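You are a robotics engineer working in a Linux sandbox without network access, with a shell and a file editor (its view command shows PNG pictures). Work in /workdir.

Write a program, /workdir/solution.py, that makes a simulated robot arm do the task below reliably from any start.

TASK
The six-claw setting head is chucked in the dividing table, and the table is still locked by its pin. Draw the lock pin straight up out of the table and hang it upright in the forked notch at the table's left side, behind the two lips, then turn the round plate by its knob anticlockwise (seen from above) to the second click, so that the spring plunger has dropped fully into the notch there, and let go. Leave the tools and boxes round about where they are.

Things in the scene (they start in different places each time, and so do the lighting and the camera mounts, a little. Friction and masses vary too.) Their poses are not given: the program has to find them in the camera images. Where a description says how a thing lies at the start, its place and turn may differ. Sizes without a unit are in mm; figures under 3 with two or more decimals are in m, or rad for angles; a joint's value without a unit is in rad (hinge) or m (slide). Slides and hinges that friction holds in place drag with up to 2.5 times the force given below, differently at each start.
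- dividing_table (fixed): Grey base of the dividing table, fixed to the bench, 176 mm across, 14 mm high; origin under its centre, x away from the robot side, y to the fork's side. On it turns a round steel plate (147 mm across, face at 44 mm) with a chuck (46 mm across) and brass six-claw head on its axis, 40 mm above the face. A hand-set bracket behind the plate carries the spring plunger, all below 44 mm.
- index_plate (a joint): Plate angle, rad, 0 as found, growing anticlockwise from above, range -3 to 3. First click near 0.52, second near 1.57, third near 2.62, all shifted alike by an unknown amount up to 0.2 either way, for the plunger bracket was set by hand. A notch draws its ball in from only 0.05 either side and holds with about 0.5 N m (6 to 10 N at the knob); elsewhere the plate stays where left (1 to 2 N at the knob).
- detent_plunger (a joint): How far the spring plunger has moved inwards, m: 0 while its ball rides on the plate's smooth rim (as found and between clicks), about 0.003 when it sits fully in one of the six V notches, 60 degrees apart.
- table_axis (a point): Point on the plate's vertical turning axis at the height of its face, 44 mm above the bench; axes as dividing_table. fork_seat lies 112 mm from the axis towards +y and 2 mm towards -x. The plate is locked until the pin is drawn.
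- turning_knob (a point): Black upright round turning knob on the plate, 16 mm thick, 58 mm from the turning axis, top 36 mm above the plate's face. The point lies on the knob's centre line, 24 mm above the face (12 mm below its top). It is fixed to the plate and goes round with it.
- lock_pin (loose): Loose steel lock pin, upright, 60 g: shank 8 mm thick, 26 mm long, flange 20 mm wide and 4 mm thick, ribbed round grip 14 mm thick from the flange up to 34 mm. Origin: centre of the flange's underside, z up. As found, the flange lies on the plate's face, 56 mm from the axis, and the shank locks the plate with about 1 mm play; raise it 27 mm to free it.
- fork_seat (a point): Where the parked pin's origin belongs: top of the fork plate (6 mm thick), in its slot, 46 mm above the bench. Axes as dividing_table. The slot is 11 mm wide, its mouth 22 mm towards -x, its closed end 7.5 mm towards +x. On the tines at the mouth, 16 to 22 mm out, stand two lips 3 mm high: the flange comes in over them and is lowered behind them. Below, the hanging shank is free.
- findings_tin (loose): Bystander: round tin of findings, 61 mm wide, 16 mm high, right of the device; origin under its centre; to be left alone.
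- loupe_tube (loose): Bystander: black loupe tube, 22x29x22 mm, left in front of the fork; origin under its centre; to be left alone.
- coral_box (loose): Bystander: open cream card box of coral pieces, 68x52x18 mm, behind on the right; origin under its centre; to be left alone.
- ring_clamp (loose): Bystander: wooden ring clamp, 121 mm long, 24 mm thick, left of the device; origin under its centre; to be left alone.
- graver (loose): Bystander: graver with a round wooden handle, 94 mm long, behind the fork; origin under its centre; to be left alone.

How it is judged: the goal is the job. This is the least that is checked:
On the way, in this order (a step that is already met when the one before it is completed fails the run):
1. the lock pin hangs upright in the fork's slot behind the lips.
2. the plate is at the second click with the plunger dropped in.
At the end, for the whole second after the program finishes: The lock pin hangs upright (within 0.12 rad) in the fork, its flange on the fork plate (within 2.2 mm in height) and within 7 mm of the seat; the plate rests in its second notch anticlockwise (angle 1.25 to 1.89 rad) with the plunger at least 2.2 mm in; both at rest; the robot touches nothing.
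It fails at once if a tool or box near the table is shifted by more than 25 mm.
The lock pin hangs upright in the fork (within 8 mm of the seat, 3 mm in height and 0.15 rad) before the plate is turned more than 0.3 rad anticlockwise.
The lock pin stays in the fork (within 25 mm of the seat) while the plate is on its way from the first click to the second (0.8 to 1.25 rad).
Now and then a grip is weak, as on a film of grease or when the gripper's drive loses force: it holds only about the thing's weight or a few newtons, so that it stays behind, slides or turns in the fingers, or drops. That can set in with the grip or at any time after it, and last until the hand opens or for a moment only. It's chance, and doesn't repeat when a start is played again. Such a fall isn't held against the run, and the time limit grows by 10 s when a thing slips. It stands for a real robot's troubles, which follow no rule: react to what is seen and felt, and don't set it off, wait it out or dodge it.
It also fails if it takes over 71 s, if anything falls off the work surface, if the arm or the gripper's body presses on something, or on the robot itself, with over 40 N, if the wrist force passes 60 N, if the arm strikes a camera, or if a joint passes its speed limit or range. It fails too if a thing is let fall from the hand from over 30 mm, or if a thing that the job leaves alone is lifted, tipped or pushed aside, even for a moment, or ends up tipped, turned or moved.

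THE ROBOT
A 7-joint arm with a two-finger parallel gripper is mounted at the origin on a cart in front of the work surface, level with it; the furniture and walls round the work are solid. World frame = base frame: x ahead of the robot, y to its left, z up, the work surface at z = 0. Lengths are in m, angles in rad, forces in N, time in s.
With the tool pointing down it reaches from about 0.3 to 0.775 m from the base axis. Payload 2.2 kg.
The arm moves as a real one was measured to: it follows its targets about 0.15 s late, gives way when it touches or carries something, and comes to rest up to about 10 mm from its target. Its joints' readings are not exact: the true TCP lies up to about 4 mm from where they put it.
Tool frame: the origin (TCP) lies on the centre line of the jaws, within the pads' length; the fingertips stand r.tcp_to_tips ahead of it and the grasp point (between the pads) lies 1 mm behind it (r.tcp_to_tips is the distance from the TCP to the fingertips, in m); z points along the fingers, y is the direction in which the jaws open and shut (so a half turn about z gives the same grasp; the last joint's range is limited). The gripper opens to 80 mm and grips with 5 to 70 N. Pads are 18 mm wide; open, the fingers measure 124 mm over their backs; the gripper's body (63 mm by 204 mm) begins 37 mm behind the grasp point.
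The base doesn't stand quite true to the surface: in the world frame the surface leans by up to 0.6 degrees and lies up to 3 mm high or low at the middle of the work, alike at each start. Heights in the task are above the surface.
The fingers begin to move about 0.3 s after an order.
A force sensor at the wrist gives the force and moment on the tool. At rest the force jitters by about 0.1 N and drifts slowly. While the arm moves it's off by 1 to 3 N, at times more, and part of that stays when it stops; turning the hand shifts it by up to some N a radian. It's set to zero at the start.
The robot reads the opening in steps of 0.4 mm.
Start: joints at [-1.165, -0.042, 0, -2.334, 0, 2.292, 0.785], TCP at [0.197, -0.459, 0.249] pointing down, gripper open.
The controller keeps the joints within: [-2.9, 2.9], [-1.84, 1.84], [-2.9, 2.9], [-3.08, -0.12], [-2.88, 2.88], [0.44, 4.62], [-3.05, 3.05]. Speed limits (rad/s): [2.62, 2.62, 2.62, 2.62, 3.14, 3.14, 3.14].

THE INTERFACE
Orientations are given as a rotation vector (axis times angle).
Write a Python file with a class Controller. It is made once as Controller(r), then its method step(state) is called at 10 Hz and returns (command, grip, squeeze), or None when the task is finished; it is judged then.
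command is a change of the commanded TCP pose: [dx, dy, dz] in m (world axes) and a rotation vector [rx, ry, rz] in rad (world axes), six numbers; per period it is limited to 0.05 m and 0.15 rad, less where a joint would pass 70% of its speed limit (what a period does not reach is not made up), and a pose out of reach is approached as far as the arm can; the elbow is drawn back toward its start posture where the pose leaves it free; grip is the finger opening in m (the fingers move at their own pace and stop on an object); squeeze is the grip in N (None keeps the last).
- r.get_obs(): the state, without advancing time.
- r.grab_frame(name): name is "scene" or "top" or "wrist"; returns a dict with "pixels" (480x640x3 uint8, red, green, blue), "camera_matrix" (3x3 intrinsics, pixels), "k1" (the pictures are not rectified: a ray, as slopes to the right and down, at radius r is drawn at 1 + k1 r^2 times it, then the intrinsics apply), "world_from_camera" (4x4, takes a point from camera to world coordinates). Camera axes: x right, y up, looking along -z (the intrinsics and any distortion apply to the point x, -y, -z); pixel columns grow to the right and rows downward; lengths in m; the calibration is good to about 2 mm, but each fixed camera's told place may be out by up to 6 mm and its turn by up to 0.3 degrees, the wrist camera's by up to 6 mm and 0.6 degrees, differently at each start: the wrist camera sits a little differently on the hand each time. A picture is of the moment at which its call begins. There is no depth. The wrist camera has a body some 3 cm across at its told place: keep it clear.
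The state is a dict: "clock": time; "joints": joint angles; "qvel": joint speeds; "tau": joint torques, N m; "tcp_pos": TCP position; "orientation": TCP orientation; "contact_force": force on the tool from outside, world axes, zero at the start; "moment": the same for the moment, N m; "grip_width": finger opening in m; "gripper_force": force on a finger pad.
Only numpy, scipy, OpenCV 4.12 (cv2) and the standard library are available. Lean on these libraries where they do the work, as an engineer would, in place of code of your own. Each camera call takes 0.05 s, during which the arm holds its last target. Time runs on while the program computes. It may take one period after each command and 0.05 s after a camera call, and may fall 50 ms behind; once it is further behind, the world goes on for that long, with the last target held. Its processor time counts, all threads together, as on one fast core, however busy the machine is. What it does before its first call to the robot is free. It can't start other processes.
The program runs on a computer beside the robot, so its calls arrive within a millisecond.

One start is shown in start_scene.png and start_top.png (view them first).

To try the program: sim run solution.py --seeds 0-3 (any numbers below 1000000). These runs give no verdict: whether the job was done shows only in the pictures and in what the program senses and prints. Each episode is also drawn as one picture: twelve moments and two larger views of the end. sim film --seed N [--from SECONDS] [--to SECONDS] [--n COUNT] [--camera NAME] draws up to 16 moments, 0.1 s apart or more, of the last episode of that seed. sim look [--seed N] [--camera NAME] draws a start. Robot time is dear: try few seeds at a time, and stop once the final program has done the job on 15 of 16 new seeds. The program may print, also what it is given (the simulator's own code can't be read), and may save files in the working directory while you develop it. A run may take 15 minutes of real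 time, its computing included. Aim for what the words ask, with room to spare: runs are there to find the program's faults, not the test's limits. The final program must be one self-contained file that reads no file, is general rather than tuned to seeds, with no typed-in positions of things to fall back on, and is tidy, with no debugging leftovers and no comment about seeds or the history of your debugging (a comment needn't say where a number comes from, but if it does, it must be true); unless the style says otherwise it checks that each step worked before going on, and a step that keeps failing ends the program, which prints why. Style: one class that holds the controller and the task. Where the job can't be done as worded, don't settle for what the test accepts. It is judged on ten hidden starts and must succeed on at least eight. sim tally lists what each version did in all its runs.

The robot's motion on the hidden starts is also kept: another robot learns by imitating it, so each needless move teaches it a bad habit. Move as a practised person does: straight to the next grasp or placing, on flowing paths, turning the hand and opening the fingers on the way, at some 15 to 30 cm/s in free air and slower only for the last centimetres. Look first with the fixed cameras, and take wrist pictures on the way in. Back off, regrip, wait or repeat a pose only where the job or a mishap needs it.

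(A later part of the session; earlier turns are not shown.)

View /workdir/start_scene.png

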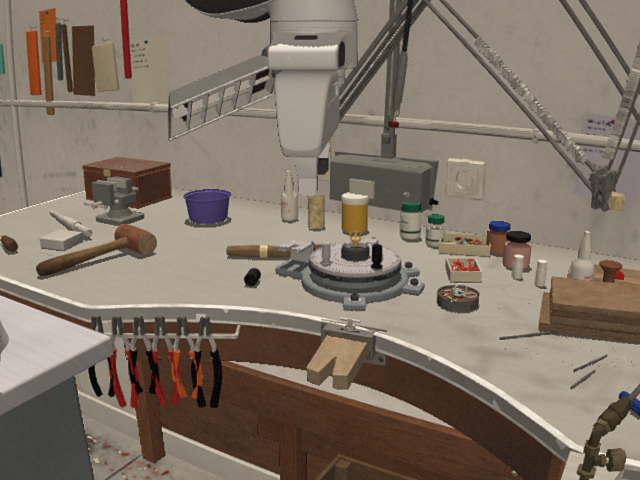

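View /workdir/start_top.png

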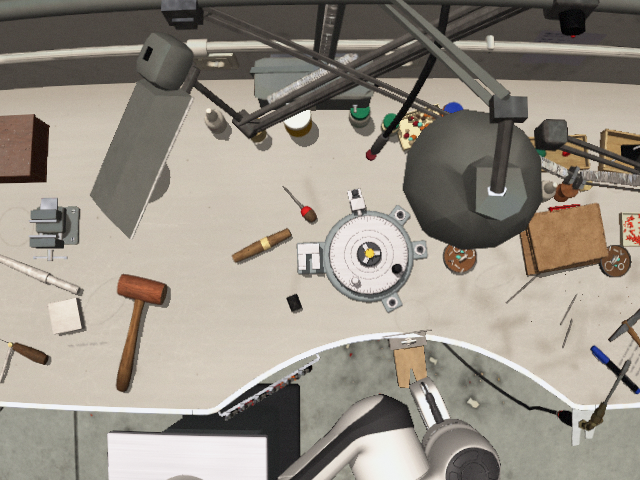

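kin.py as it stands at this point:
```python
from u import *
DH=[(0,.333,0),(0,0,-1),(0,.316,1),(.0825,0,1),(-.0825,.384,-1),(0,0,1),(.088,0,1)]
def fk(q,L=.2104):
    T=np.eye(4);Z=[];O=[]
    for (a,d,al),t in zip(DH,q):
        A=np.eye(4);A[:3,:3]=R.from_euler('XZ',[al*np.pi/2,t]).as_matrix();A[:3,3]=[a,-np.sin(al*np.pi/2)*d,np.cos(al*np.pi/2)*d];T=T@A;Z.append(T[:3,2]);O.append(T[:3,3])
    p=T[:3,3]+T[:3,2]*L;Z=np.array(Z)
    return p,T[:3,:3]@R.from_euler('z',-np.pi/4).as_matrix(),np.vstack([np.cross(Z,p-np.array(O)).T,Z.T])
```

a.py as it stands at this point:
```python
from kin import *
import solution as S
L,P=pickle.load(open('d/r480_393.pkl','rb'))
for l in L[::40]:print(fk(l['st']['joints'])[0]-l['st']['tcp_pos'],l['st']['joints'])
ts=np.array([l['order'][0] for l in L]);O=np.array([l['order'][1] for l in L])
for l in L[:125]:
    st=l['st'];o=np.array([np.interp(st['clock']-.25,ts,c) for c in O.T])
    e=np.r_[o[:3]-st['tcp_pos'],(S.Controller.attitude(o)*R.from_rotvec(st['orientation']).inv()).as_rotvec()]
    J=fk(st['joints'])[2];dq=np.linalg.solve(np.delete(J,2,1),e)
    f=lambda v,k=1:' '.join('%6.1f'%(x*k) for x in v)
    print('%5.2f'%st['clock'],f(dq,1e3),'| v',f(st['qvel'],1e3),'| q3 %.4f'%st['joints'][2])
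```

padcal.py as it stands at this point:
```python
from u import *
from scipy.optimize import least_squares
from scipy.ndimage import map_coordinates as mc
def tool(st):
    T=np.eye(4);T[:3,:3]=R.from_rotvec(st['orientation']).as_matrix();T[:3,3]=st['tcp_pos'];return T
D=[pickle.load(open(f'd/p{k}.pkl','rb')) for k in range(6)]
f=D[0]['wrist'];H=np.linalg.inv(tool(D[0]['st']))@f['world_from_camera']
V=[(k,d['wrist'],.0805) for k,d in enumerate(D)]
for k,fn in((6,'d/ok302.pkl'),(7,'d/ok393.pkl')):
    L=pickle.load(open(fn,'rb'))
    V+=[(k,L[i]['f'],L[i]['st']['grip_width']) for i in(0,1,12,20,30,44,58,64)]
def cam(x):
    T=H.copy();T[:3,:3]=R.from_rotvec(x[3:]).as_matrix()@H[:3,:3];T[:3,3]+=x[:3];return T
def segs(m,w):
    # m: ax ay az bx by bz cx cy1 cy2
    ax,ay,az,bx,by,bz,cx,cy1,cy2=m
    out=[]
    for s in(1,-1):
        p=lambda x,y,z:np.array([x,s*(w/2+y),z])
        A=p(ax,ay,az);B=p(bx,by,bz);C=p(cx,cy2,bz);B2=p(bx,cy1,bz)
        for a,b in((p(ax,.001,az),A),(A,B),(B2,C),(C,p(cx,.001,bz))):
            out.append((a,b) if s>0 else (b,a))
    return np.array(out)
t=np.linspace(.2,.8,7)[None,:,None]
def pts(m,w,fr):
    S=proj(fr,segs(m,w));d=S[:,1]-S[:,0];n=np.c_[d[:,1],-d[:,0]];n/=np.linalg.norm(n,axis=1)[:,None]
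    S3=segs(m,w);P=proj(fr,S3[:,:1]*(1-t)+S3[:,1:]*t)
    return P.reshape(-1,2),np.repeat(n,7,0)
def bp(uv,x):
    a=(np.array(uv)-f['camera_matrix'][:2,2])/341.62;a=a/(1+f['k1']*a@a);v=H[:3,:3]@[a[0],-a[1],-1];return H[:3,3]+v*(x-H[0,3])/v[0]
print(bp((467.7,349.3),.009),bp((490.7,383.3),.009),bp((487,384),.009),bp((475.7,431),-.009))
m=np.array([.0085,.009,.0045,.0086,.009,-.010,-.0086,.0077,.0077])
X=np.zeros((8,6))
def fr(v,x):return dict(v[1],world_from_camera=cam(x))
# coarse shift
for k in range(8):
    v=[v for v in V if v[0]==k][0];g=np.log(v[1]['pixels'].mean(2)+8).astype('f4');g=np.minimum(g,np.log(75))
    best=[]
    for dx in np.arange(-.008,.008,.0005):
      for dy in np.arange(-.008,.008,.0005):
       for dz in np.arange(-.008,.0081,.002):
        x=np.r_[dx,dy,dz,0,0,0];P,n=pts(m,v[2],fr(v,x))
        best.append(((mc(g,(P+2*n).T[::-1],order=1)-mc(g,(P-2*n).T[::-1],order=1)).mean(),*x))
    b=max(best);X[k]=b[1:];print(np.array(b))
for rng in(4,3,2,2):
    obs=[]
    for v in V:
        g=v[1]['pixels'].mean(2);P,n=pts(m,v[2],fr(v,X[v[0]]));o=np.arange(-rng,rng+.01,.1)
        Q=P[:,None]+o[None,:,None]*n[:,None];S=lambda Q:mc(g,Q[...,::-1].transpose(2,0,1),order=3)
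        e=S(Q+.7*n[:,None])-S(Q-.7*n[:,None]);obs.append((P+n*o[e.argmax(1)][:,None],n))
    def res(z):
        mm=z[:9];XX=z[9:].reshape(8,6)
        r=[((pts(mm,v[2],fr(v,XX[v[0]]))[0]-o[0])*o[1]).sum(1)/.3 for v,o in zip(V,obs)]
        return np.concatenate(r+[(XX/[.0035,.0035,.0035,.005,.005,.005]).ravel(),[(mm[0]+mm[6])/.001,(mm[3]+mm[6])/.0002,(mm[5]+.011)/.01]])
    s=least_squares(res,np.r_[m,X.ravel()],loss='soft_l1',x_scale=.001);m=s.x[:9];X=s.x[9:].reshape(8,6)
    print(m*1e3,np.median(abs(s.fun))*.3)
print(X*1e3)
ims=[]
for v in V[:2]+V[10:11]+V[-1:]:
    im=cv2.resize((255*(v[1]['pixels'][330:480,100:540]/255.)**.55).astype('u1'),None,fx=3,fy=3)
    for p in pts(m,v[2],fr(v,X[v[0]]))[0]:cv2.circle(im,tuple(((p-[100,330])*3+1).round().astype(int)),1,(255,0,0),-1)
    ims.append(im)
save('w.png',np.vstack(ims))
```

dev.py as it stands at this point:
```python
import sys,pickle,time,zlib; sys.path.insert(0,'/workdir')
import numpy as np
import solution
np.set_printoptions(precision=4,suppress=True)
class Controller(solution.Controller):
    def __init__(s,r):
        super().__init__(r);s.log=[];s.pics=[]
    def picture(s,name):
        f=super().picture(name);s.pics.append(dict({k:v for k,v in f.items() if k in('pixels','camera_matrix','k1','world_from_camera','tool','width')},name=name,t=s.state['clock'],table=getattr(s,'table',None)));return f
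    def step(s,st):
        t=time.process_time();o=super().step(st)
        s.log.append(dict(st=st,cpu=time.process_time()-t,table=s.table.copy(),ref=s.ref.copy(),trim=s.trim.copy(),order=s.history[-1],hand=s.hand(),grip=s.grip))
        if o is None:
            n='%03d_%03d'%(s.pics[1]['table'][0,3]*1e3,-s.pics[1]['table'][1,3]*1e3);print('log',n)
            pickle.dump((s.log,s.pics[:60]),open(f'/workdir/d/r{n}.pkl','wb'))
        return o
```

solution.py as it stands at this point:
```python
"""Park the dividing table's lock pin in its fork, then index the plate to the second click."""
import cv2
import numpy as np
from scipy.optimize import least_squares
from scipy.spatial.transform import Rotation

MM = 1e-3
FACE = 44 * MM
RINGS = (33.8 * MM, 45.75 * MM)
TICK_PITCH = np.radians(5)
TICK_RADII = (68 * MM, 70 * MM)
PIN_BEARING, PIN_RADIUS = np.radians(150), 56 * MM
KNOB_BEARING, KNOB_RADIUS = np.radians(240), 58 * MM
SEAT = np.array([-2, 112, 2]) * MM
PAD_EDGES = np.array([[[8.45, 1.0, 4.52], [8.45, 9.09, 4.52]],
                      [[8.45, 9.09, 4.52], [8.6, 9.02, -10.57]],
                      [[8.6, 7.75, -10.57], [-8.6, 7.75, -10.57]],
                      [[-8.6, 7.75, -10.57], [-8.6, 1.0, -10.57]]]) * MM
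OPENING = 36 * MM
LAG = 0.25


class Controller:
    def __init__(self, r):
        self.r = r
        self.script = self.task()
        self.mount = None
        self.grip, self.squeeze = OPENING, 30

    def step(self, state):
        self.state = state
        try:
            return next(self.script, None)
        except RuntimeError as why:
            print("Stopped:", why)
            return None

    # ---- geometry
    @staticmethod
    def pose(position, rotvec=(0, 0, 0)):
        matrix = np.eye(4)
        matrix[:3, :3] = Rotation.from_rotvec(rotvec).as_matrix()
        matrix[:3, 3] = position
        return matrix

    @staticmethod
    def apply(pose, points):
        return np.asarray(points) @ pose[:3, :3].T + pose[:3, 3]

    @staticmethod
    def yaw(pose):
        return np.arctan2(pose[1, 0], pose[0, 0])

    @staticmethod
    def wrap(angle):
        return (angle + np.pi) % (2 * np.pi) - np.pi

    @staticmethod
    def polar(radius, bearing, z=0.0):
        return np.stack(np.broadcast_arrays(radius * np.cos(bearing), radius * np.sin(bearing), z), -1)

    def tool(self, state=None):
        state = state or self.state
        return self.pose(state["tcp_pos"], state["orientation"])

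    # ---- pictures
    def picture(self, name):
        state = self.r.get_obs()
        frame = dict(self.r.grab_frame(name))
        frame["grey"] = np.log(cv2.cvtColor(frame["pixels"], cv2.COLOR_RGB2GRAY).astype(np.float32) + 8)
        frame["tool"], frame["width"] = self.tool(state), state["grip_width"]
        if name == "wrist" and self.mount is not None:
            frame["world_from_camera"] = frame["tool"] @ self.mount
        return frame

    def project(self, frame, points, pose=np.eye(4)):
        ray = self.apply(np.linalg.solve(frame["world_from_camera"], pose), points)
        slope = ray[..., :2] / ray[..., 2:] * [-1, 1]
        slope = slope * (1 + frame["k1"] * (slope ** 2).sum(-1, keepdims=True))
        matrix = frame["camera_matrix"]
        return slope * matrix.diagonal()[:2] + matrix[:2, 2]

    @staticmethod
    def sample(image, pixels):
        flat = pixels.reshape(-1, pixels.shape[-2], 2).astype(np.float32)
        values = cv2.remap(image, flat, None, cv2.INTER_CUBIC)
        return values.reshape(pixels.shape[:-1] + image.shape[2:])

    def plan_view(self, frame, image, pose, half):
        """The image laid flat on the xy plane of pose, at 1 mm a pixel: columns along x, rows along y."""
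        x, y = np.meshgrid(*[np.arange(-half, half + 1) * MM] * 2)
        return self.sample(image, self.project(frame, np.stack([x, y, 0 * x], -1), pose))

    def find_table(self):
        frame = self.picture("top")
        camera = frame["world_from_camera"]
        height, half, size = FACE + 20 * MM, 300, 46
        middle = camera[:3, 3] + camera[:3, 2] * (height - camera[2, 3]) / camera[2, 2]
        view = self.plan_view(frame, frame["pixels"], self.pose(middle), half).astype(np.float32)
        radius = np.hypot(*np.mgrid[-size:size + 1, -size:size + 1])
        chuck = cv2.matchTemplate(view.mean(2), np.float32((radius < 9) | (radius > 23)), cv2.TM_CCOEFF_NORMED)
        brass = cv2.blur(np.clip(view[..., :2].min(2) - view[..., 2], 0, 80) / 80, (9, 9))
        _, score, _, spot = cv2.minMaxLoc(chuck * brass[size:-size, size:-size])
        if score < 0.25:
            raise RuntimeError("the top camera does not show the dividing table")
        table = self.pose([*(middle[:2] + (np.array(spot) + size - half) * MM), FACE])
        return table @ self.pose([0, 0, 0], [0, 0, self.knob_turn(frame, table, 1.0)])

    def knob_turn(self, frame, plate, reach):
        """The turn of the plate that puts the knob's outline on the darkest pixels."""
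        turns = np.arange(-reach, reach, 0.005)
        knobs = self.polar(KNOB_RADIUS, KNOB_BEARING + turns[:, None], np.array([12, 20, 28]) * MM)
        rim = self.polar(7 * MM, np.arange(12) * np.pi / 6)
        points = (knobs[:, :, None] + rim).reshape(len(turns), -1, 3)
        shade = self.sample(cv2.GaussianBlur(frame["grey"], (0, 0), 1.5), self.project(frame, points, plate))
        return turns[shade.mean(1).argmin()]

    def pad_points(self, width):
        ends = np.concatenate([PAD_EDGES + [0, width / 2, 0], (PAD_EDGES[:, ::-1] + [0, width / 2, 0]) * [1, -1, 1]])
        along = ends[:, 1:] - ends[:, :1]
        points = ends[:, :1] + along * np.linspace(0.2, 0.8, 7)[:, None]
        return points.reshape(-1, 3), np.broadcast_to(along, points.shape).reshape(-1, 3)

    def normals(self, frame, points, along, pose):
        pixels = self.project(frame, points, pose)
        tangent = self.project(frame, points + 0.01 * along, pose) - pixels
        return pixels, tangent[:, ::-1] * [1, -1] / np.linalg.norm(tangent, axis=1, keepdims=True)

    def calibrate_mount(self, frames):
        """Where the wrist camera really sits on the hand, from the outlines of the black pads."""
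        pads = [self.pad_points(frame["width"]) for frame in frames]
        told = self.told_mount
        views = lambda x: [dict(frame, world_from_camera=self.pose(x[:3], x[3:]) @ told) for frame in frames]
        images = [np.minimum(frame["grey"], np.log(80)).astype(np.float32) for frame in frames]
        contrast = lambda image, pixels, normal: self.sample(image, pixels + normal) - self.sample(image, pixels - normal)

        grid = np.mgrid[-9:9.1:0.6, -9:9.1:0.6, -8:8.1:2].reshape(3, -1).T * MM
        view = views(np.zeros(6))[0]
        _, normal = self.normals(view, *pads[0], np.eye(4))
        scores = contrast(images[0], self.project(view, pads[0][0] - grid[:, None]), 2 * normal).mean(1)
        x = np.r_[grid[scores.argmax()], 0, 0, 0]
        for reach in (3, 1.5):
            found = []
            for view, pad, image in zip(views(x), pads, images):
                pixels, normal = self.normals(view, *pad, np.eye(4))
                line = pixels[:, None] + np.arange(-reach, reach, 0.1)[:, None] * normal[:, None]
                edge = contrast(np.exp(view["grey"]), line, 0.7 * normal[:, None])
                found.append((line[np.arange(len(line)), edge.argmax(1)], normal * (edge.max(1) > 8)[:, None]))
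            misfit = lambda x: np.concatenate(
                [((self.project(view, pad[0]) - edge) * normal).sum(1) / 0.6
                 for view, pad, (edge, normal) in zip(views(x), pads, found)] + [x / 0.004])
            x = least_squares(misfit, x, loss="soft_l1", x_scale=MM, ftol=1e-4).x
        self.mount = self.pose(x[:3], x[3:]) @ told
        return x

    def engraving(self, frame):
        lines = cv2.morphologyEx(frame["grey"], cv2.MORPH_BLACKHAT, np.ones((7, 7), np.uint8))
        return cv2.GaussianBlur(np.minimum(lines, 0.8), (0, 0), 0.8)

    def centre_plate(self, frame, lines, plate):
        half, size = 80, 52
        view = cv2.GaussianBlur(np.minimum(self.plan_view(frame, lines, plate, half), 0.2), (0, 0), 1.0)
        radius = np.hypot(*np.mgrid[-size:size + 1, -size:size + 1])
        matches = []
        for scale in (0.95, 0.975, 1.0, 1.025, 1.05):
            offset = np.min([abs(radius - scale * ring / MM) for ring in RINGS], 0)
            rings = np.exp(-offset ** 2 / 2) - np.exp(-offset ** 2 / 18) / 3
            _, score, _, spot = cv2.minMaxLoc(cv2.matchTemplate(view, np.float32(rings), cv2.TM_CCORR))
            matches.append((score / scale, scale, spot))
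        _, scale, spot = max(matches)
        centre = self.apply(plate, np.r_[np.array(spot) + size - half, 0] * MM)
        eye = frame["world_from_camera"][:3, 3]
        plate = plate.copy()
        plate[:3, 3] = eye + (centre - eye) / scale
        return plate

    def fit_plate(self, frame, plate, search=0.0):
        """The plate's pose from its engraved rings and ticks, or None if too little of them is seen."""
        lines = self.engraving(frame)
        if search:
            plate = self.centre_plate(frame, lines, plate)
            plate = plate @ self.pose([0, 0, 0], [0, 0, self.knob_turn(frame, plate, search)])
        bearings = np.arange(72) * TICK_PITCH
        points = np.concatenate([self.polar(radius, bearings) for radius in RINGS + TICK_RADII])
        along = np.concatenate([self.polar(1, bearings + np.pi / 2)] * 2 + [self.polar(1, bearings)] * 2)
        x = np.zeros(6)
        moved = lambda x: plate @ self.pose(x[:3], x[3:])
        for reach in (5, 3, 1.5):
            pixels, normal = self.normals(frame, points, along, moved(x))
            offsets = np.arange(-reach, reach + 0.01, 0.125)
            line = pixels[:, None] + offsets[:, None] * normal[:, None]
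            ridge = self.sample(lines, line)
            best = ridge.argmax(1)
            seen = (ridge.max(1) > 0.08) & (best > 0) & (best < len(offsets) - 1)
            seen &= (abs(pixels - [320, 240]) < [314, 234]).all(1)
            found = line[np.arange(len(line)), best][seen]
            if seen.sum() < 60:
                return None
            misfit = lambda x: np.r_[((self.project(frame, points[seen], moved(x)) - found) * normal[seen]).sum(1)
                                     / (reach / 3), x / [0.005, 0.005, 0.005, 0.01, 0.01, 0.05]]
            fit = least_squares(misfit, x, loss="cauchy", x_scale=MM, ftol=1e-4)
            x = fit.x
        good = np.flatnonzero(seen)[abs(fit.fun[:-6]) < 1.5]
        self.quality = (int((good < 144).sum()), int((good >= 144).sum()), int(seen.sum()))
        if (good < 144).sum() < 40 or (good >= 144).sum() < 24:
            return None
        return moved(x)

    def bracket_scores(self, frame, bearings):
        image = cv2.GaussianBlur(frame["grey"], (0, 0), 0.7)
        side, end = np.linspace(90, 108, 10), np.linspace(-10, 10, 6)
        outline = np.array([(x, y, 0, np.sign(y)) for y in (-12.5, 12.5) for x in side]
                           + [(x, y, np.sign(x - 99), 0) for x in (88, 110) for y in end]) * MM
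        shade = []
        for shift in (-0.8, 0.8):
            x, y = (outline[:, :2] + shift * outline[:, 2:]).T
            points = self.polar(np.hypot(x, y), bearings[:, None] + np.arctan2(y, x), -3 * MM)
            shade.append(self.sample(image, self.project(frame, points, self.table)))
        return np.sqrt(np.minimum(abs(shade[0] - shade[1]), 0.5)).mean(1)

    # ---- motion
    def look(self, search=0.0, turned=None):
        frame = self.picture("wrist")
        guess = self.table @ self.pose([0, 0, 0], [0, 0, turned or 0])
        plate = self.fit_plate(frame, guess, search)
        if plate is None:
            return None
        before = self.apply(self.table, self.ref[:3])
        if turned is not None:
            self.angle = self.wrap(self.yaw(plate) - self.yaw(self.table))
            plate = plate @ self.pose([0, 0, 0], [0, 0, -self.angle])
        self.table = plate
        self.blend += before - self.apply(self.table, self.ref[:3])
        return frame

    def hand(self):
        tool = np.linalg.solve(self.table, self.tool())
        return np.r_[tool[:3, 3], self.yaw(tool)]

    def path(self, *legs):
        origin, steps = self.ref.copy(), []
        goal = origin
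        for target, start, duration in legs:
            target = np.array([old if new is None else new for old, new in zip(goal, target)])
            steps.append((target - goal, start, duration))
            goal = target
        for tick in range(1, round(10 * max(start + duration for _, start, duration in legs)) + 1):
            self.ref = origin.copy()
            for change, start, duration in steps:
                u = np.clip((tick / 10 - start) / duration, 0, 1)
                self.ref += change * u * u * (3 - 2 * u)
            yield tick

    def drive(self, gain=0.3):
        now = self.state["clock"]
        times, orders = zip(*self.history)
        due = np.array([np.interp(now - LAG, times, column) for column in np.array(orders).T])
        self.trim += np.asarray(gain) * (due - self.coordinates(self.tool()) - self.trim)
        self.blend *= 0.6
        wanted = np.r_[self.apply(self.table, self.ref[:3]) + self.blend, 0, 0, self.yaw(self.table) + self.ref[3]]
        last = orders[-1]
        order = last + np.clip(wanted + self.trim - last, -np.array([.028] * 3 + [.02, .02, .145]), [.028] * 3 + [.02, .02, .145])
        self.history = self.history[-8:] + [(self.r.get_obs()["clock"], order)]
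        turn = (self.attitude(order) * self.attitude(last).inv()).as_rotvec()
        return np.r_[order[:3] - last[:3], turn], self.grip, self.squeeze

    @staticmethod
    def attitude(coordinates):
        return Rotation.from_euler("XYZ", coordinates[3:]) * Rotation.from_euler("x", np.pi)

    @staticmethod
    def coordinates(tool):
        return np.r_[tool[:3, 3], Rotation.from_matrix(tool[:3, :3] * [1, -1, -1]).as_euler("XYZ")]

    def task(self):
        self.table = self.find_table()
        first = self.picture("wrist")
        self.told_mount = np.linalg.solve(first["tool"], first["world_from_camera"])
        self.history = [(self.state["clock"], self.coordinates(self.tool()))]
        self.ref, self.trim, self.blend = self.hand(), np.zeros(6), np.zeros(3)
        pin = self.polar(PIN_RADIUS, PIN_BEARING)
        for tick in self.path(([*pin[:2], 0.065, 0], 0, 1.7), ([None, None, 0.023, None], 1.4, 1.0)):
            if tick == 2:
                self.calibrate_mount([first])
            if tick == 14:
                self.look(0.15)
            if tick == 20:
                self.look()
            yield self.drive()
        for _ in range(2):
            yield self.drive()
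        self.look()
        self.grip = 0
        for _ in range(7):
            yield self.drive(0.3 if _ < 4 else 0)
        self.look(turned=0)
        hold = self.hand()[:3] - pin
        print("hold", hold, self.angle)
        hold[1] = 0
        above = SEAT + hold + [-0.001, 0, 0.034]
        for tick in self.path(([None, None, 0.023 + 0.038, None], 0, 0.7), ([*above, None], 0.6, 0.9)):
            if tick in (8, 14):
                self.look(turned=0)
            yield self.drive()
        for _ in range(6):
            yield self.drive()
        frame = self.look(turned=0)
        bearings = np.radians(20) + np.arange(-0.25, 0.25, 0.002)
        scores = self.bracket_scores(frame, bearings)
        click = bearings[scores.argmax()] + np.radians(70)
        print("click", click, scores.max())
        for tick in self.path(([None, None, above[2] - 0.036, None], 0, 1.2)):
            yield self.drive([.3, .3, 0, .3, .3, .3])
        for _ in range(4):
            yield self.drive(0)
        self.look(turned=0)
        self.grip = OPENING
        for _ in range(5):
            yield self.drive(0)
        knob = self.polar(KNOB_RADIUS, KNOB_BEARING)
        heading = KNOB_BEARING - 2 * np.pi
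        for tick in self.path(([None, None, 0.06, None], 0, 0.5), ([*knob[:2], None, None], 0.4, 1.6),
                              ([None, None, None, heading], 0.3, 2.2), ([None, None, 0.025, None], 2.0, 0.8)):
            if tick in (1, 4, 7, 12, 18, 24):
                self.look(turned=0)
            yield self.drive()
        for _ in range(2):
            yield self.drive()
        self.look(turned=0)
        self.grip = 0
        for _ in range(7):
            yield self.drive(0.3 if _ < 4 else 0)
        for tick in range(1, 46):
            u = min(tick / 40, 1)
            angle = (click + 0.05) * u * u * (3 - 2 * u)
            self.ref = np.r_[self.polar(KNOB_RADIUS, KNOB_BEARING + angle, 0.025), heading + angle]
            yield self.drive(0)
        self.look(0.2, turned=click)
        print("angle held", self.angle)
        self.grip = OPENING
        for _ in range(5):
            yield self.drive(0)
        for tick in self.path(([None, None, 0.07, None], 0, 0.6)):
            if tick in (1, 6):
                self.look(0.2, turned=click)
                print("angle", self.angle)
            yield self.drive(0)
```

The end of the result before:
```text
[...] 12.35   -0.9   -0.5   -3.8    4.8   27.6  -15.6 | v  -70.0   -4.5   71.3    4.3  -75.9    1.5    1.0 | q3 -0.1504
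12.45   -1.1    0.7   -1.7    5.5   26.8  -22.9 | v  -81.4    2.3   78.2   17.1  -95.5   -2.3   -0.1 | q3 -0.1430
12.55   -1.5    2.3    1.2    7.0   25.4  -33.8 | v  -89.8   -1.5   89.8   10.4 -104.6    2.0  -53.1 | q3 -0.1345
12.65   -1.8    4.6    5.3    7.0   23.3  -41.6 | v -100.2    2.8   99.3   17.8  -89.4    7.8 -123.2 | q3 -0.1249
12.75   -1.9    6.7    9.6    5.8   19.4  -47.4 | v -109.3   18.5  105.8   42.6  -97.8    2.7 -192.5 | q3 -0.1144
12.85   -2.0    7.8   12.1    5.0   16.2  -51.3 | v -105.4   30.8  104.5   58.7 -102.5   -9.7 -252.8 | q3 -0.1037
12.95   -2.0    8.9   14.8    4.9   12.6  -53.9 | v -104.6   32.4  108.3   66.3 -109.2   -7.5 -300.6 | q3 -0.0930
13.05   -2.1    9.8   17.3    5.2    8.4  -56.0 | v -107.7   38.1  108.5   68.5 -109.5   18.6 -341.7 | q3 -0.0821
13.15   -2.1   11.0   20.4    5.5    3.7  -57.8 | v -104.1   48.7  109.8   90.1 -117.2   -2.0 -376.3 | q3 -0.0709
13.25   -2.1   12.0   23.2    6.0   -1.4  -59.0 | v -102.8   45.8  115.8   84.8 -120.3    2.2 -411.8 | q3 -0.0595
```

```bash
cd /workdir; cat > arm.py <<'E'
from kin import *
import solution as S
from scipy.optimize import least_squares
Q0=np.array([-1.165,-.042,0,-2.334,0,2.292,.785]);LT=.2112
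def ik(q,p,M,kn):
    for it in range(4):
        pp,MM,J=fk(q,LT);e=np.r_[p-pp,R.from_matrix(M@MM.T).as_rotvec()];Ji=np.linalg.pinv(J)
        q=q+Ji@e+(kn*(np.eye(7)-Ji@J)@((Q0-q)*W) if it==0 else 0)
    return q
W=np.ones(7)
def data():
    out=[]
    L,_=pickle.load(open('d/r480_393.pkl','rb'));L=[l for l in L if l['st']['clock']<11.8]
    t=np.array([l['st']['clock'] for l in L])
    out.append(dict(t=t,q=np.array([l['st']['joints'] for l in L]),to=np.array([l['order'][0] for l in L]),o=np.array([l['order'][1] for l in L]),w=1.*((t<3.4)|(t>4.4))))
    for fn in('d/ok302.pkl','d/ok393.pkl'):
        L=pickle.load(open(fn,'rb'));t=np.array([l['st']['clock'] for l in L])
        out.append(dict(t=t,q=np.array([l['st']['joints'] for l in L]),to=t+.05,o=np.array([np.r_[l['p'],0,0,l['h']] for l in L]),w=t*0+1))
    return out
def targets(d,kn):
    q=d['q'][0];Q=[]
    for o in d['o']:q=ik(q,o[:3],S.Controller.attitude(o).as_matrix(),kn);Q.append(q)
    return np.array(Q)
def sim(d,Q,X):
    # X: (n,4,7): T, friction, bias, delay
    T,D,B,TA=X.transpose(1,0,2);q=np.tile(d['q'][0],(len(X),1));out=[]
    tt=np.c_[d['to'],d['to']+.0999].ravel();QQ=np.stack([np.vstack([d['q'][0],Q[:-1]]),Q],1).reshape(-1,7)
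    ts=np.arange(0,d['t'][-1]+.02,.01)
    U=np.stack([np.interp(ts[:,None]-TA[None,:,j],tt,QQ[:,j]) for j in range(7)],-1)
    for u in U:
        out.append(q);e=u-q-B;q=q+np.sign(e)*np.maximum(abs(e)-D,0)*(1-np.exp(-.01/T))
    return np.array(out)[np.round(d['t']*100).astype(int)]
if __name__=='__main__':
  Ds=data();pickle.dump(Ds,open('d/arm.pk','wb'))
  x=np.array([[.1]*7,[.003,.014,.01,.015,.015,.022,.02],[0]*7,[.06]*7])
  for W,kn in [(np.ones(7),k) for k in (.02,.05,.1)]+[(np.eye(7)[2],k) for k in(.05,.1,.2)]:
    Qs=[targets(d,kn) for d in Ds]
    def F(X):return np.concatenate([((sim(d,Q,X)-d['q'][:,None])*d['w'][:,None,None]).transpose(1,0,2).reshape(len(X),-1) for d,Q in zip(Ds,Qs)],1)
    def jac(x):
        r=F((x+np.vstack([np.zeros(28),np.eye(28)*1e-4])).reshape(-1,4,7));return (r[1:]-r[0]).T/1e-4
    s=least_squares(lambda x:F(x.reshape(1,4,7))[0],x.ravel(),jac,max_nfev=15,bounds=(np.repeat([.01,0,-.05,0],7),1),x_scale=np.repeat([.05,.005,.005,.05],7))
    print(W,kn,(s.fun.reshape(-1,7).std(0)*1e3).round(1));print(s.x.reshape(4,7))
E
python3 arm.py
```

```text
[1. 1. 1. 1. 1. 1. 1.] 0.02 [82.4  6.1 70.5  5.7 43.2  6.2 17.4]
[[ 0.01    0.085   0.01    0.1141  0.01    0.0764  0.01  ]
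 [ 0.      0.0136  0.      0.0094  0.0636  0.0233  0.0487]
 [-0.05    0.0087  0.1223  0.0048 -0.05   -0.0048  0.0543]
 [ 0.      0.054   0.      0.1001  0.      0.0953  0.1969]]
[1. 1. 1. 1. 1. 1. 1.] 0.05 [87.7  6.2 75.4  5.6 45.1  6.1 18.6]
[[ 0.01    0.0843  0.01    0.1142  0.01    0.078   0.01  ]
 [ 0.      0.0141  0.0015  0.0094  0.0686  0.023   0.0496]
 [-0.05    0.0089  0.1267  0.0049 -0.05   -0.005   0.0557]
 [ 0.      0.0524  0.      0.0999  0.      0.0952  0.1961]]
[1. 1. 1. 1. 1. 1. 1.] 0.1 [90.3  6.3 77.3  5.6 46.8  6.  19. ]
[[ 0.01    0.087   0.01    0.1143  0.01    0.0792  0.01  ]
 [ 0.      0.0143  0.0087  0.0093  0.0781  0.0229  0.0494]
 [-0.05    0.0091  0.1283  0.005  -0.05   -0.005   0.0565]
 [ 0.      0.048   0.      0.0999  0.      0.0952  0.1977]]
[0. 0. 1. 0. 0. 0. 0.] 0.05 [19.8  2.8 19.2  5.6 17.2  4.9 11.6]
[[ 0.1101  0.0566  0.0411  0.1135  0.3295  0.0755  0.01  ]
 [ 0.      0.0142  0.      0.0098  0.0006  0.0251  0.0222]
 [-0.0244  0.0016  0.0224  0.0035 -0.0203 -0.0023  0.0116]
 [ 0.0495  0.1103  0.      0.104   0.      0.0702  0.1806]]
[0. 0. 1. 0. 0. 0. 0.] 0.1 [10.5  2.8 10.8  5.5  5.8  4.9  5.6]
[[ 0.0102  0.0611  0.0627  0.1101  0.2027  0.0128  0.0247]
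 [ 0.0158  0.0136  0.0067  0.0097  0.0142  0.0254  0.0164]
 [ 0.0084  0.0002 -0.0142  0.0032  0.0033 -0.0016 -0.0055]
 [ 0.0487  0.1108  0.0741  0.1086  0.0008  0.1488  0.1652]]
[0. 0. 1. 0. 0. 0. 0.] 0.2 [22.6  2.8 31.1  5.5 15.8  4.7  9.8]
[[ 0.0255  0.0566  0.012   0.1089  0.0103  0.0557  0.2098]
 [ 0.0755  0.013   0.0247  0.0095  0.0191  0.0256  0.0148]
 [-0.0108 -0.0007 -0.0359  0.003   0.0185 -0.0007 -0.0191]
 [ 0.0038  0.1162  0.0947  0.1102  0.1851  0.0903  0.0008]]
```

```bash
cd /workdir; cat > a.py <<'E'
import arm
from arm import *
Ds=data();x=np.array([[.08]*7,[.003,.014,.01,.012,.015,.022,.02],[0]*7,[.08]*7])
def ik2(q,p,M,kn):
    for it in range(4):
        pp,MM,J=fk(q,LT);e=np.r_[p-pp,R.from_matrix(M@MM.T).as_rotvec()];Ji=np.linalg.pinv(J);N=np.eye(7)-Ji@J
        q=q+Ji@e+(-kn[0]*N[2]*q[2]/N[2,2]**kn[1] if it==0 else 0)
    return q
arm.ik=ik2;best=(9,)
for kn in [(.115,0),(.13,0),(.15,0),(.05,1),(.065,1)]:
    Qs=[targets(d,kn) for d in Ds]
    def F(X):return np.concatenate([((sim(d,Q,X)-d['q'][:,None])*d['w'][:,None,None]).transpose(1,0,2).reshape(len(X),-1) for d,Q in zip(Ds,Qs)],1)
    def jac(x):
        r=F((x+np.vstack([np.zeros(28),np.eye(28)*1e-4])).reshape(-1,4,7));return (r[1:]-r[0]).T/1e-4
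    s=least_squares(lambda x:F(x.reshape(1,4,7))[0],x.ravel(),jac,max_nfev=25,bounds=(np.repeat([.03,0,-.05,0],7),1),x_scale=np.repeat([.05,.005,.005,.05],7))
    print(kn,(s.fun.reshape(-1,7).std(0)*1e3).round(1));print(s.x.reshape(4,7))
    if s.cost<best[0]:best=(s.cost,s,Qs)
s=best[1];print((s.fun.reshape(-1,7)[::4]*1e3).round(1))
E
python3 a.py
```

```text
(0.115, 0) [12.5  2.7 13.1  5.5  4.3  4.6  5.1]
[[ 0.0317  0.0603  0.0548  0.1093  0.0965  0.0542  0.0859]
 [ 0.0272  0.0135  0.0103  0.0097  0.0172  0.0258  0.0156]
 [ 0.0066  0.     -0.0199  0.0032  0.0069 -0.0014 -0.0088]
 [ 0.0159  0.1122  0.0816  0.1096  0.0704  0.09    0.1064]]
(0.13, 0) [14.7  2.7 16.2  5.5  4.7  4.6  5.3]
[[ 0.031   0.0599  0.0521  0.1091  0.048   0.0556  0.1015]
 [ 0.0372  0.0133  0.0128  0.0096  0.0185  0.0257  0.0152]
 [ 0.0043 -0.0002 -0.0247  0.0031  0.0099 -0.0013 -0.0115]
 [ 0.0093  0.1128  0.09    0.1099  0.1103  0.0892  0.0931]]
(0.15, 0) [17.2  2.7 20.5  5.5  7.6  4.6  6.4]
[[ 0.031   0.058   0.03    0.1095  0.0324  0.055   0.1436]
 [ 0.0502  0.0132  0.0197  0.0096  0.0194  0.0257  0.0146]
 [ 0.     -0.0004 -0.0281  0.0031  0.0132 -0.0011 -0.0144]
 [ 0.0018  0.1149  0.0829  0.1097  0.13    0.09    0.0555]]
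(0.05, 1) [ 9.1  2.7 11.9  5.5  4.8  4.7  5.8]
[[ 0.03    0.0597  0.031   0.11    0.0325  0.0551  0.1332]
 [ 0.0469  0.0134  0.0174  0.0096  0.0212  0.0257  0.0128]
 [-0.0072 -0.0002 -0.0193  0.0031  0.0085 -0.0012 -0.0109]
 [ 0.      0.1131  0.0992  0.1091  0.1456  0.09    0.0639]]
(0.065, 1) [14.6  2.8 22.2  5.5 12.7  4.7  8.9]
[[ 0.03    0.0584  0.0301  0.1085  0.0302  0.0559  0.1923]
 [ 0.0705  0.0131  0.0228  0.0095  0.0218  0.0256  0.0127]
 [-0.017  -0.0005 -0.0271  0.003   0.0134 -0.0008 -0.0156]
 [ 0.      0.1148  0.1146  0.1106  0.1655  0.09    0.0149]]
[[  0.    0.    0.    0.    0.    0.    0. ]
 [-14.2  -3.4   2.    6.9  -0.    2.3   0.3]
 [-10.4  -7.6  -3.4  10.6   0.    1.1  -2.4]
 [ -2.5   3.3 -10.1  -2.   -1.7 -11.6  -0.6]
 [ -5.8   1.4 -11.5  -7.2   1.5 -10.8   6.5]
 [ -0.4  -1.3   1.8   0.2   2.7  -3.8   9.4]
 [  2.5   0.5   2.2   1.7   2.7  -1.8   9.7]
 [ -1.2  -0.4   4.6  -2.5   2.7  -2.9   9.7]
 [ -0.   -0.    0.   -0.    0.   -0.    0. ]
 [ -0.    0.    0.   -0.    0.   -0.    0. ]
 [  0.   -0.    0.   -0.    0.    0.   -0. ]
 [ 21.    3.9   1.4   0.9  -0.7   3.4  -7.1]
 [ -2.3   2.4   1.4   8.2  -0.8  -6.4 -10.6]
 [  0.5  -1.1   3.2  10.6  -0.1  -3.2  -2.8]
 [ -2.3  -1.    4.1  11.3   0.1  -2.3  -2.2]
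 [ -3.5   0.4   4.9  10.8   1.1  -2.3  -2.2]
 [ -5.6   0.6   6.4   3.    2.7  -4.2  -2.2]
 [ -6.7   3.    7.4   1.    4.1  -2.1  -2.2]
 [ -7.8   3.2   8.2   1.    4.4  -2.4  -2.2]
 [ -9.3   3.2   8.8   0.9   4.6  -2.8  -2.2]
 [ -6.1  -0.7   8.3  -9.6   4.2   2.3  -5.8]
 [ -3.   -2.2   4.   -1.   -5.    6.3   2.9]
 [ -6.2  -2.4   9.2  -2.7  -6.3  -3.7   3.4]
 [ -7.6   9.3  21.7   9.6  -7.8  -1.5   3.4]
 [ -8.1   3.3  21.2   8.6 -10.    0.3   0.1]
 [-17.    1.8  24.    8.1 -15.5   2.6   1. ]
 [ -4.3  -4.5  44.9   1.1 -15.6   2.9  10.3]
 [  1.1  -5.5  46.9  -2.8 -19.9   5.   10.3]
 [  0.   -0.    2.3   0.   -0.    0.    0. ]
 [-19.   -0.   -0.4   0.3  -0.    8.9   1.1]
 [ -6.   -8.3  -5.9   7.4  -0.    9.4  -5.2]
 [ -7.1   2.5 -13.    0.3  -4.   -3.8   5.5]
 [ -2.3   1.3 -16.9  -5.5   0.4  -2.4  11.1]
 [ 14.3   1.7 -10.7  -4.6   0.4  -1.6   8. ]
 [ 16.8   1.7 -14.1  -5.1   0.4  -1.4   3.7]
 [ 17.9   1.5 -15.6  -5.4   0.4  -0.1   0.5]
 [ 16.5  -4.6 -13.9  -5.4   0.4   5.8   0.4]
 [ 12.4  -1.  -11.   -5.4   0.4   0.8   0.4]
 [ 11.   -0.9  -9.7  -5.4   0.4   0.4   0.4]
 [  9.2  -0.9  -8.   -5.4   0.4   0.1  -2.8]
 [ 24.   -0.9  -7.2  -5.4   0.4   2.9  -2.1]
 [  5.6  -0.9 -16.2  -4.5   0.4   8.   -3.2]
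 [  0.6  -0.9 -17.   -5.1   0.4   7.9   7.1]
 [  8.4  -0.9 -14.5  -5.1   0.4   7.8   7.1]
 [  7.3  -0.9  -4.5  -5.1   0.4   7.6   7.1]
 [  5.8  -0.9  -2.3  -6.4   0.4   7.6   6.6]
 [  0.   -0.    2.3   0.   -0.    0.    0. ]
 [-20.8  -6.   -0.1   4.7   0.    5.7  -0.3]
 [-10.8   2.1  -4.7   0.6  -1.1  -5.5  -0.2]
 [-10.4   3.2 -10.6  -6.5  -1.7  -8.8   3.2]
 [ -7.8   0.4 -12.2  -4.4   2.5  -5.1   8.5]
 [  4.8   0.4  -2.9  -2.6   2.5  -4.3   3.7]
 [  6.2   0.4  -5.1  -3.5   2.5  -3.9  -2.3]
 [  6.7   0.4  -6.   -3.9   2.5  -2.1  -6.9]
 [  5.2  -6.   -4.2  -4.    2.5   4.   -7.8]
 [  2.3  -1.7  -2.   -4.    2.6   0.1  -9.6]
 [  1.2  -1.7  -1.   -4.    9.6  -0.3 -13. ]
 [ -0.4  -1.7   0.3  -4.1  10.1  -0.5 -13.1]
 [ 14.8   2.7   0.7  -2.9   4.1  -0.6 -11.5]
 [ -1.6   3.6   0.7   1.7   2.8  -0.6  -9.1]
 [ -7.1   0.9   0.7   8.5   2.8  -0.6  -1. ]
 [ -4.4   0.9   5.5   8.9   2.   -0.6  -1. ]
 [ -5.8   0.9   6.7   8.7   0.5  -0.6  -1. ]
 [ -7.5   0.9   7.8   8.8  -0.6  -0.6  -1. ]]
```

```bash
cd /workdir; cat > arm2.py <<'E'
import arm
from arm import *
def ik2(q,p,M,kn):
    for it in range(4):
        pp,MM,J=fk(q,LT);e=np.r_[p-pp,R.from_matrix(M@MM.T).as_rotvec()];Ji=np.linalg.pinv(J);N=np.eye(7)-Ji@J
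        q=q+Ji@e+(-kn*N[2]*q[2] if it==0 else 0)
    return q
arm.ik=ik2
KQ=np.array([40,30,50,25,35,25,10.]);DQ=np.array([4,6,5,5,3,2,1.]);KX=np.array([750]*3+[15]*3);DX=np.array([37]*3+[2]*3)
def sim2(d,Q,X):
    # X: f7 b7 delay kxs krs dq dx L mass
    n=len(X);q=np.tile(d['q'][0],(n,1));out=[];v=q*0;dt=.02
    tt=np.c_[d['to'],d['to']+.0999].ravel();QQ=np.stack([np.vstack([d['q'][0],Q[:-1]]),Q],1).reshape(-1,7)
    ts=np.arange(0,d['t'][-1]+.04,dt)
    U=np.stack([np.interp(ts[:,None]+dt-X[None,:,14],tt,QQ[:,j]) for j in range(7)],-1)
    if 'J' not in d:
        qs=np.stack([np.interp(ts,d['t'],c) for c in d['q'].T],1);d['J']=[(fk(a,.107)[2],fk(a,.207)[2]) for a in qs]
    for u,(J0,J1) in zip(U,d['J']):
        out.append(q);J=J0+(J1-J0)*X[:,19,None,None];Jt=J.transpose(0,2,1)
        kx=KX*np.repeat(X[:,15:17],3,1)
        K=np.diag(KQ)+Jt@(kx[:,:,None]*J);D=np.diag(DQ)*X[:,17,None,None]+Jt@(DX[:,None]*J)*X[:,18,None,None]
        M=(np.diag([.6,.8,.4,.4,.1,.1,.08])+Jt@(np.array([3,3,3,0,0,0])[:,None]*J))*X[:,20,None,None]
        A=M/dt+D+K*dt;b=(K@(u-q)[...,None])[...,0]-X[:,7:14]+(M@v[...,None])[...,0]/dt
        v=v.copy()
        for it in range(12):
            for j in range(7):
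                r=b[:,j]-(A[:,j]*v).sum(1)+A[:,j,j]*v[:,j];v[:,j]=np.sign(r)*np.maximum(abs(r)-X[:,j],0)/A[:,j,j]
        q=q+v*dt
    out=np.array(out);i=d['t']/dt;k=np.floor(i).astype(int);w=(i-k)[:,None,None]
    return out[k]*(1-w)+out[k+1]*w
if __name__=='__main__':
  Ds=data();x=np.r_[.5,1,.5,1,.5,.5,.3,np.zeros(7),.03,1,1,1,1,0,1]
  for kn in (.1,):
    Qs=[targets(d,kn) for d in Ds]
    def F(X):return np.concatenate([((sim2(d,Q,X)-d['q'][:,None])*d['w'][:,None,None]).transpose(1,0,2).reshape(len(X),-1) for d,Q in zip(Ds,Qs)],1)
    def jac(x):
        r=F(x+np.vstack([np.zeros(21),np.eye(21)*1e-3]));return (r[1:]-r[0]).T/1e-3
    s=least_squares(lambda x:F(x[None])[0],x,jac,max_nfev=20,x_scale=np.r_[np.ones(14),.05,np.ones(6)],loss='soft_l1',f_scale=.003)
    print(kn,(s.fun.reshape(-1,7).std(0)*1e3).round(1));print(s.x[:7],s.x[7:14],s.x[14:])
E
time python3 arm2.py
```

```text
0.1 [10.4  1.2 10.4  1.1  5.8  1.4  4. ]
[0.3693 1.3064 0.5621 0.6941 0.6945 0.8379 0.3469] [ 0.7181 -0.4508 -0.2049  0.452   0.0357  0.193  -0.0257] [0.0757 0.8638 0.7117 0.961  0.6719 0.1887 0.873 ]

real	0m49.626s
user	0m53.853s
sys	0m0.159s
```

```bash
cd /workdir; python3 - <<'E'
s=open('solution.py').read()
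s=s.replace("LAG = 0.25\n",'''LAG = 0.25
LINKS = ((0, 0.333, 0), (0, 0, -90), (0, 0.316, 90), (0.0825, 0, 90), (-0.0825, 0.384, -90), (0, 0, 90), (0.088, 0, 90))
FLANGE, TCP = 0.107, 0.211
JOINT_STIFFNESS = np.diag([40, 30, 50, 25, 35, 25, 10])
FLANGE_STIFFNESS = np.diag([650, 650, 650, 11, 11, 11])
JOINT_FRICTION = np.array([0.35, 1.2, 0.5, 0.65, 0.6, 0.75, 0.3])
ELBOW_RETURN = 0.1
STEP_LIMIT = np.array([0.028, 0.028, 0.028, 0.025, 0.025, 0.145])
EPS=0.002
''')
a=s.index("    def drive(");b=s.index("    @staticmethod\n    def attitude")
s=s[:a]+'''    def jacobians(self, joints):
        frame, axes, origins = np.eye(4), [], []
        for (offset, length, twist), angle in zip(LINKS, joints):
            frame = frame @ self.pose([offset, 0, 0], [np.radians(twist), 0, 0]) @ self.pose([0, 0, length], [0, 0, angle])
            axes.append(frame[:3, 2])
            origins.append(frame[:3, 3])
        return [np.hstack([np.cross(axes, origins[-1] + reach * axes[-1] - origins), axes]).T for reach in (FLANGE, TCP)]

    def friction_lead(self, change):
        joints = self.state["joints"]
        flange, tcp = self.jacobians(joints)
        inverse = np.linalg.pinv(tcp)
        travel = inverse @ change - ELBOW_RETURN * joints[2] * (np.eye(7) - inverse @ tcp)[2]
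        self.sliding = np.clip(self.sliding + travel / EPS, -1, 1)
        stiffness = JOINT_STIFFNESS + flange.T @ FLANGE_STIFFNESS @ flange
        return tcp @ np.linalg.solve(stiffness, JOINT_FRICTION * self.sliding)

    def drive(self, gain=0.3):
        times, aims = zip(*self.history)
        due = np.array([np.interp(self.state["clock"] - LAG, times, column) for column in np.array(aims).T])
        self.trim += np.asarray(gain) * (due - self.coordinates(self.tool()) - self.trim)
        self.blend *= 0.6
        aim = self.trim + np.r_[self.apply(self.table, self.ref[:3]) + self.blend, 0, 0, self.yaw(self.table) + self.ref[3]]
        lead = self.friction_lead(aim - aims[-1])
        last = self.order
        self.order = last + np.clip(aim + lead - last, -STEP_LIMIT, STEP_LIMIT)
        self.history = self.history[-8:] + [(self.r.get_obs()["clock"], self.order - lead)]
        turn = (self.attitude(self.order) * self.attitude(last).inv()).as_rotvec()
        return np.r_[self.order[:3] - last[:3], turn], self.grip, self.squeeze

'''+s[b:]
s=s.replace("        self.ref, self.trim,","        self.order, self.sliding = self.history[0][1], np.zeros(7)\n        self.ref, self.trim,")
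open('solution.py','w').write(s)
E
sed -i 's/order=s.history\[-1\]/order=(s.history[-1][0],s.order)/' dev.py
cat > cl.py <<'E'
from arm2 import *
class Arm:
    def __init__(s,fs):
        s.q=Q0.copy();s.v=s.q*0;s.qd=s.q.copy();s.t=0;s.T=[0];s.Q=[s.q];s.p,s.M,_=fk(s.q,LT)
        s.f=np.array([.37,1.31,.56,.69,.69,.84,.35])*fs;s.b=np.array([.3,-.45,-.2,.45,.03,.19,0])
    def get_obs(s):
        p,M,_=fk(s.q,LT);return dict(clock=s.t,joints=s.q,tcp_pos=p,orientation=R.from_matrix(M).as_rotvec())
    def cmd(s,c):
        s.p=s.p+c[:3];s.M=R.from_rotvec(c[3:]).as_matrix()@s.M;s.T+=[s.t+1e-6,s.t+.1];s.Q+=[s.qd];s.qd=ik2(s.qd,s.p,s.M,.1);s.Q+=[s.qd];s.adv(.1)
    def adv(s,T):
        dt=.025;J=fk(s.q,.125)[2];K=np.diag(KQ)+J.T@np.diag(KX*np.repeat([.86,.71],3))@J;D=np.diag(DQ)*.96+J.T@np.diag(DX)@J*.67
        M=(np.diag([.6,.8,.4,.4,.1,.1,.08])+J.T@np.diag([3,3,3,0,0,0])@J)*.87;A=M/dt+D+K*dt;Q=np.array(s.Q[-12:]).T
        for _ in range(round(T/dt)):
            s.t+=dt;u=np.array([np.interp(s.t-.0757,s.T[-12:],c) for c in Q]);b=K@(u-s.q)-s.b+M@s.v/dt;v=s.v
            for it in range(10):
                for j in range(7):
                    r=b[j]-A[j]@v+A[j,j]*v[j];v[j]=np.sign(r)*max(abs(r)-s.f[j],0)/A[j,j]
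            s.q=s.q+v*dt
def run(fs,tab,gain,pr=False):
    a=Arm(fs);S.Controller.task=lambda s:None;c=S.Controller(a);c.state=a.get_obs();c.table=c.pose([*tab[:2],.044],[0,0,tab[2]])
    c.history=[(0,c.coordinates(c.tool()))];c.order,c.sliding=c.history[0][1],np.zeros(7);c.ref,c.trim,c.blend=c.hand(),np.zeros(6),np.zeros(3)
    N=None;H=[];pin=[-.0485,.028];kn=[-.029,-.05];seat=[-.003,.112]
    def go(*legs,pics=()):
        for t in c.path(*legs):
            if t in pics:a.adv(.05)
            a.cmd(c.drive(gain)[0]);c.state=a.get_obs();h=c.hand();tip=c.apply(np.linalg.solve(c.table,c.tool()),[0,0,.048]);H.append(np.r_[h,tip])
            if pr:print('%.2f'%a.t,(c.ref[:3]*1e3).round(1),(h[:3]*1e3).round(1),(tip[:2]*1e3).round(1),c.sliding.round(1))
    out=[]
    def err(p,k,n):out.append(abs(np.array(H[-n:])[:,k]-p).max()*1e3)
    go(([*pin,.065,0],0,1.7),([N,N,.023,N],1.4,1.),([N]*4,0,2.9),pics=(14,20));err(pin,[0,1],3)
    go(([N,N,.061,N],0,.7),([N]*4,0,.8));err(pin,[4,5],8)
    go(([*seat,.058,N],0,.9),([N]*4,0,1.2),pics=(1,8));err(seat[1],5,1)
    go(([N,N,.025,N],0,1.),([N]*4,0,1.3));err(seat[1],5,13);err(seat[0],4,13)
    go(([N,N,.06,N],0,.5),([*kn,N,N],.4,1.6),([N,N,N,-2.09],.3,2.2),([N,N,.025,N],2.,.8),([N]*4,0,3.3),pics=(7,18,24));err(kn,[0,1],3)
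    return out
if __name__=='__main__':
  f0=S.JOINT_FRICTION.copy()
  for ff,eps,lag,gain in[(0,.002,.25,.3),(1,.002,.25,.3),(1,.001,.25,.3),(1,.004,.25,.3),(1,.002,.25,.15),(1,.002,.28,.3),(1,.002,.22,.3),(1,.004,.25,.5),(.8,.002,.25,.3)]:
    S.JOINT_FRICTION=f0*ff;S.EPS=eps;S.LAG=lag
    o=np.array([run(fs,tab,gain) for fs in(.8,1,1.2) for tab in((.48,-.39,-.33),(.47,-.3,.1))]);print(ff,eps,lag,gain,o.mean(0).round(1),o.max(0).round(1))
E
time python3 cl.py
```

```text
0 0.002 0.25 0.3 [ 1.6 10.1  0.9  2.4  5.7  2.2] [ 1.8 12.7  1.6  3.8  7.8  2.4]
1 0.002 0.25 0.3 [0.7 2.4 1.8 1.8 1.6 1.1] [0.8 4.3 2.2 2.1 2.7 1.4]
1 0.001 0.25 0.3 [0.8 2.6 2.1 2.  1.6 0.9] [1.  4.6 2.5 2.2 2.7 1. ]
1 0.004 0.25 0.3 [0.7 2.5 1.9 1.9 1.6 1.1] [0.9 4.1 2.2 2.3 2.5 1.4]
1 0.002 0.25 0.15 [1.2 2.7 1.2 1.2 1.7 1. ] [1.4 4.6 1.4 1.4 2.6 1.6]
1 0.002 0.28 0.3 [1.1 2.4 4.1 3.7 2.  0.9] [1.2 4.1 4.4 3.9 2.6 1.2]
1 0.002 0.22 0.3 [0.7 2.6 0.5 0.6 1.5 1.2] [1.1 4.  0.8 0.9 2.3 1.6]
1 0.004 0.25 0.5 [0.9 2.1 2.  1.9 1.5 1.2] [0.9 3.4 2.3 2.1 2.4 1.4]
0.8 0.002 0.25 0.3 [0.8 3.8 1.5 1.5 2.3 1.1] [0.9 5.9 1.6 1.7 4.  1.3]

real	0m20.072s
user	0m20.226s
sys	0m0.166s
```

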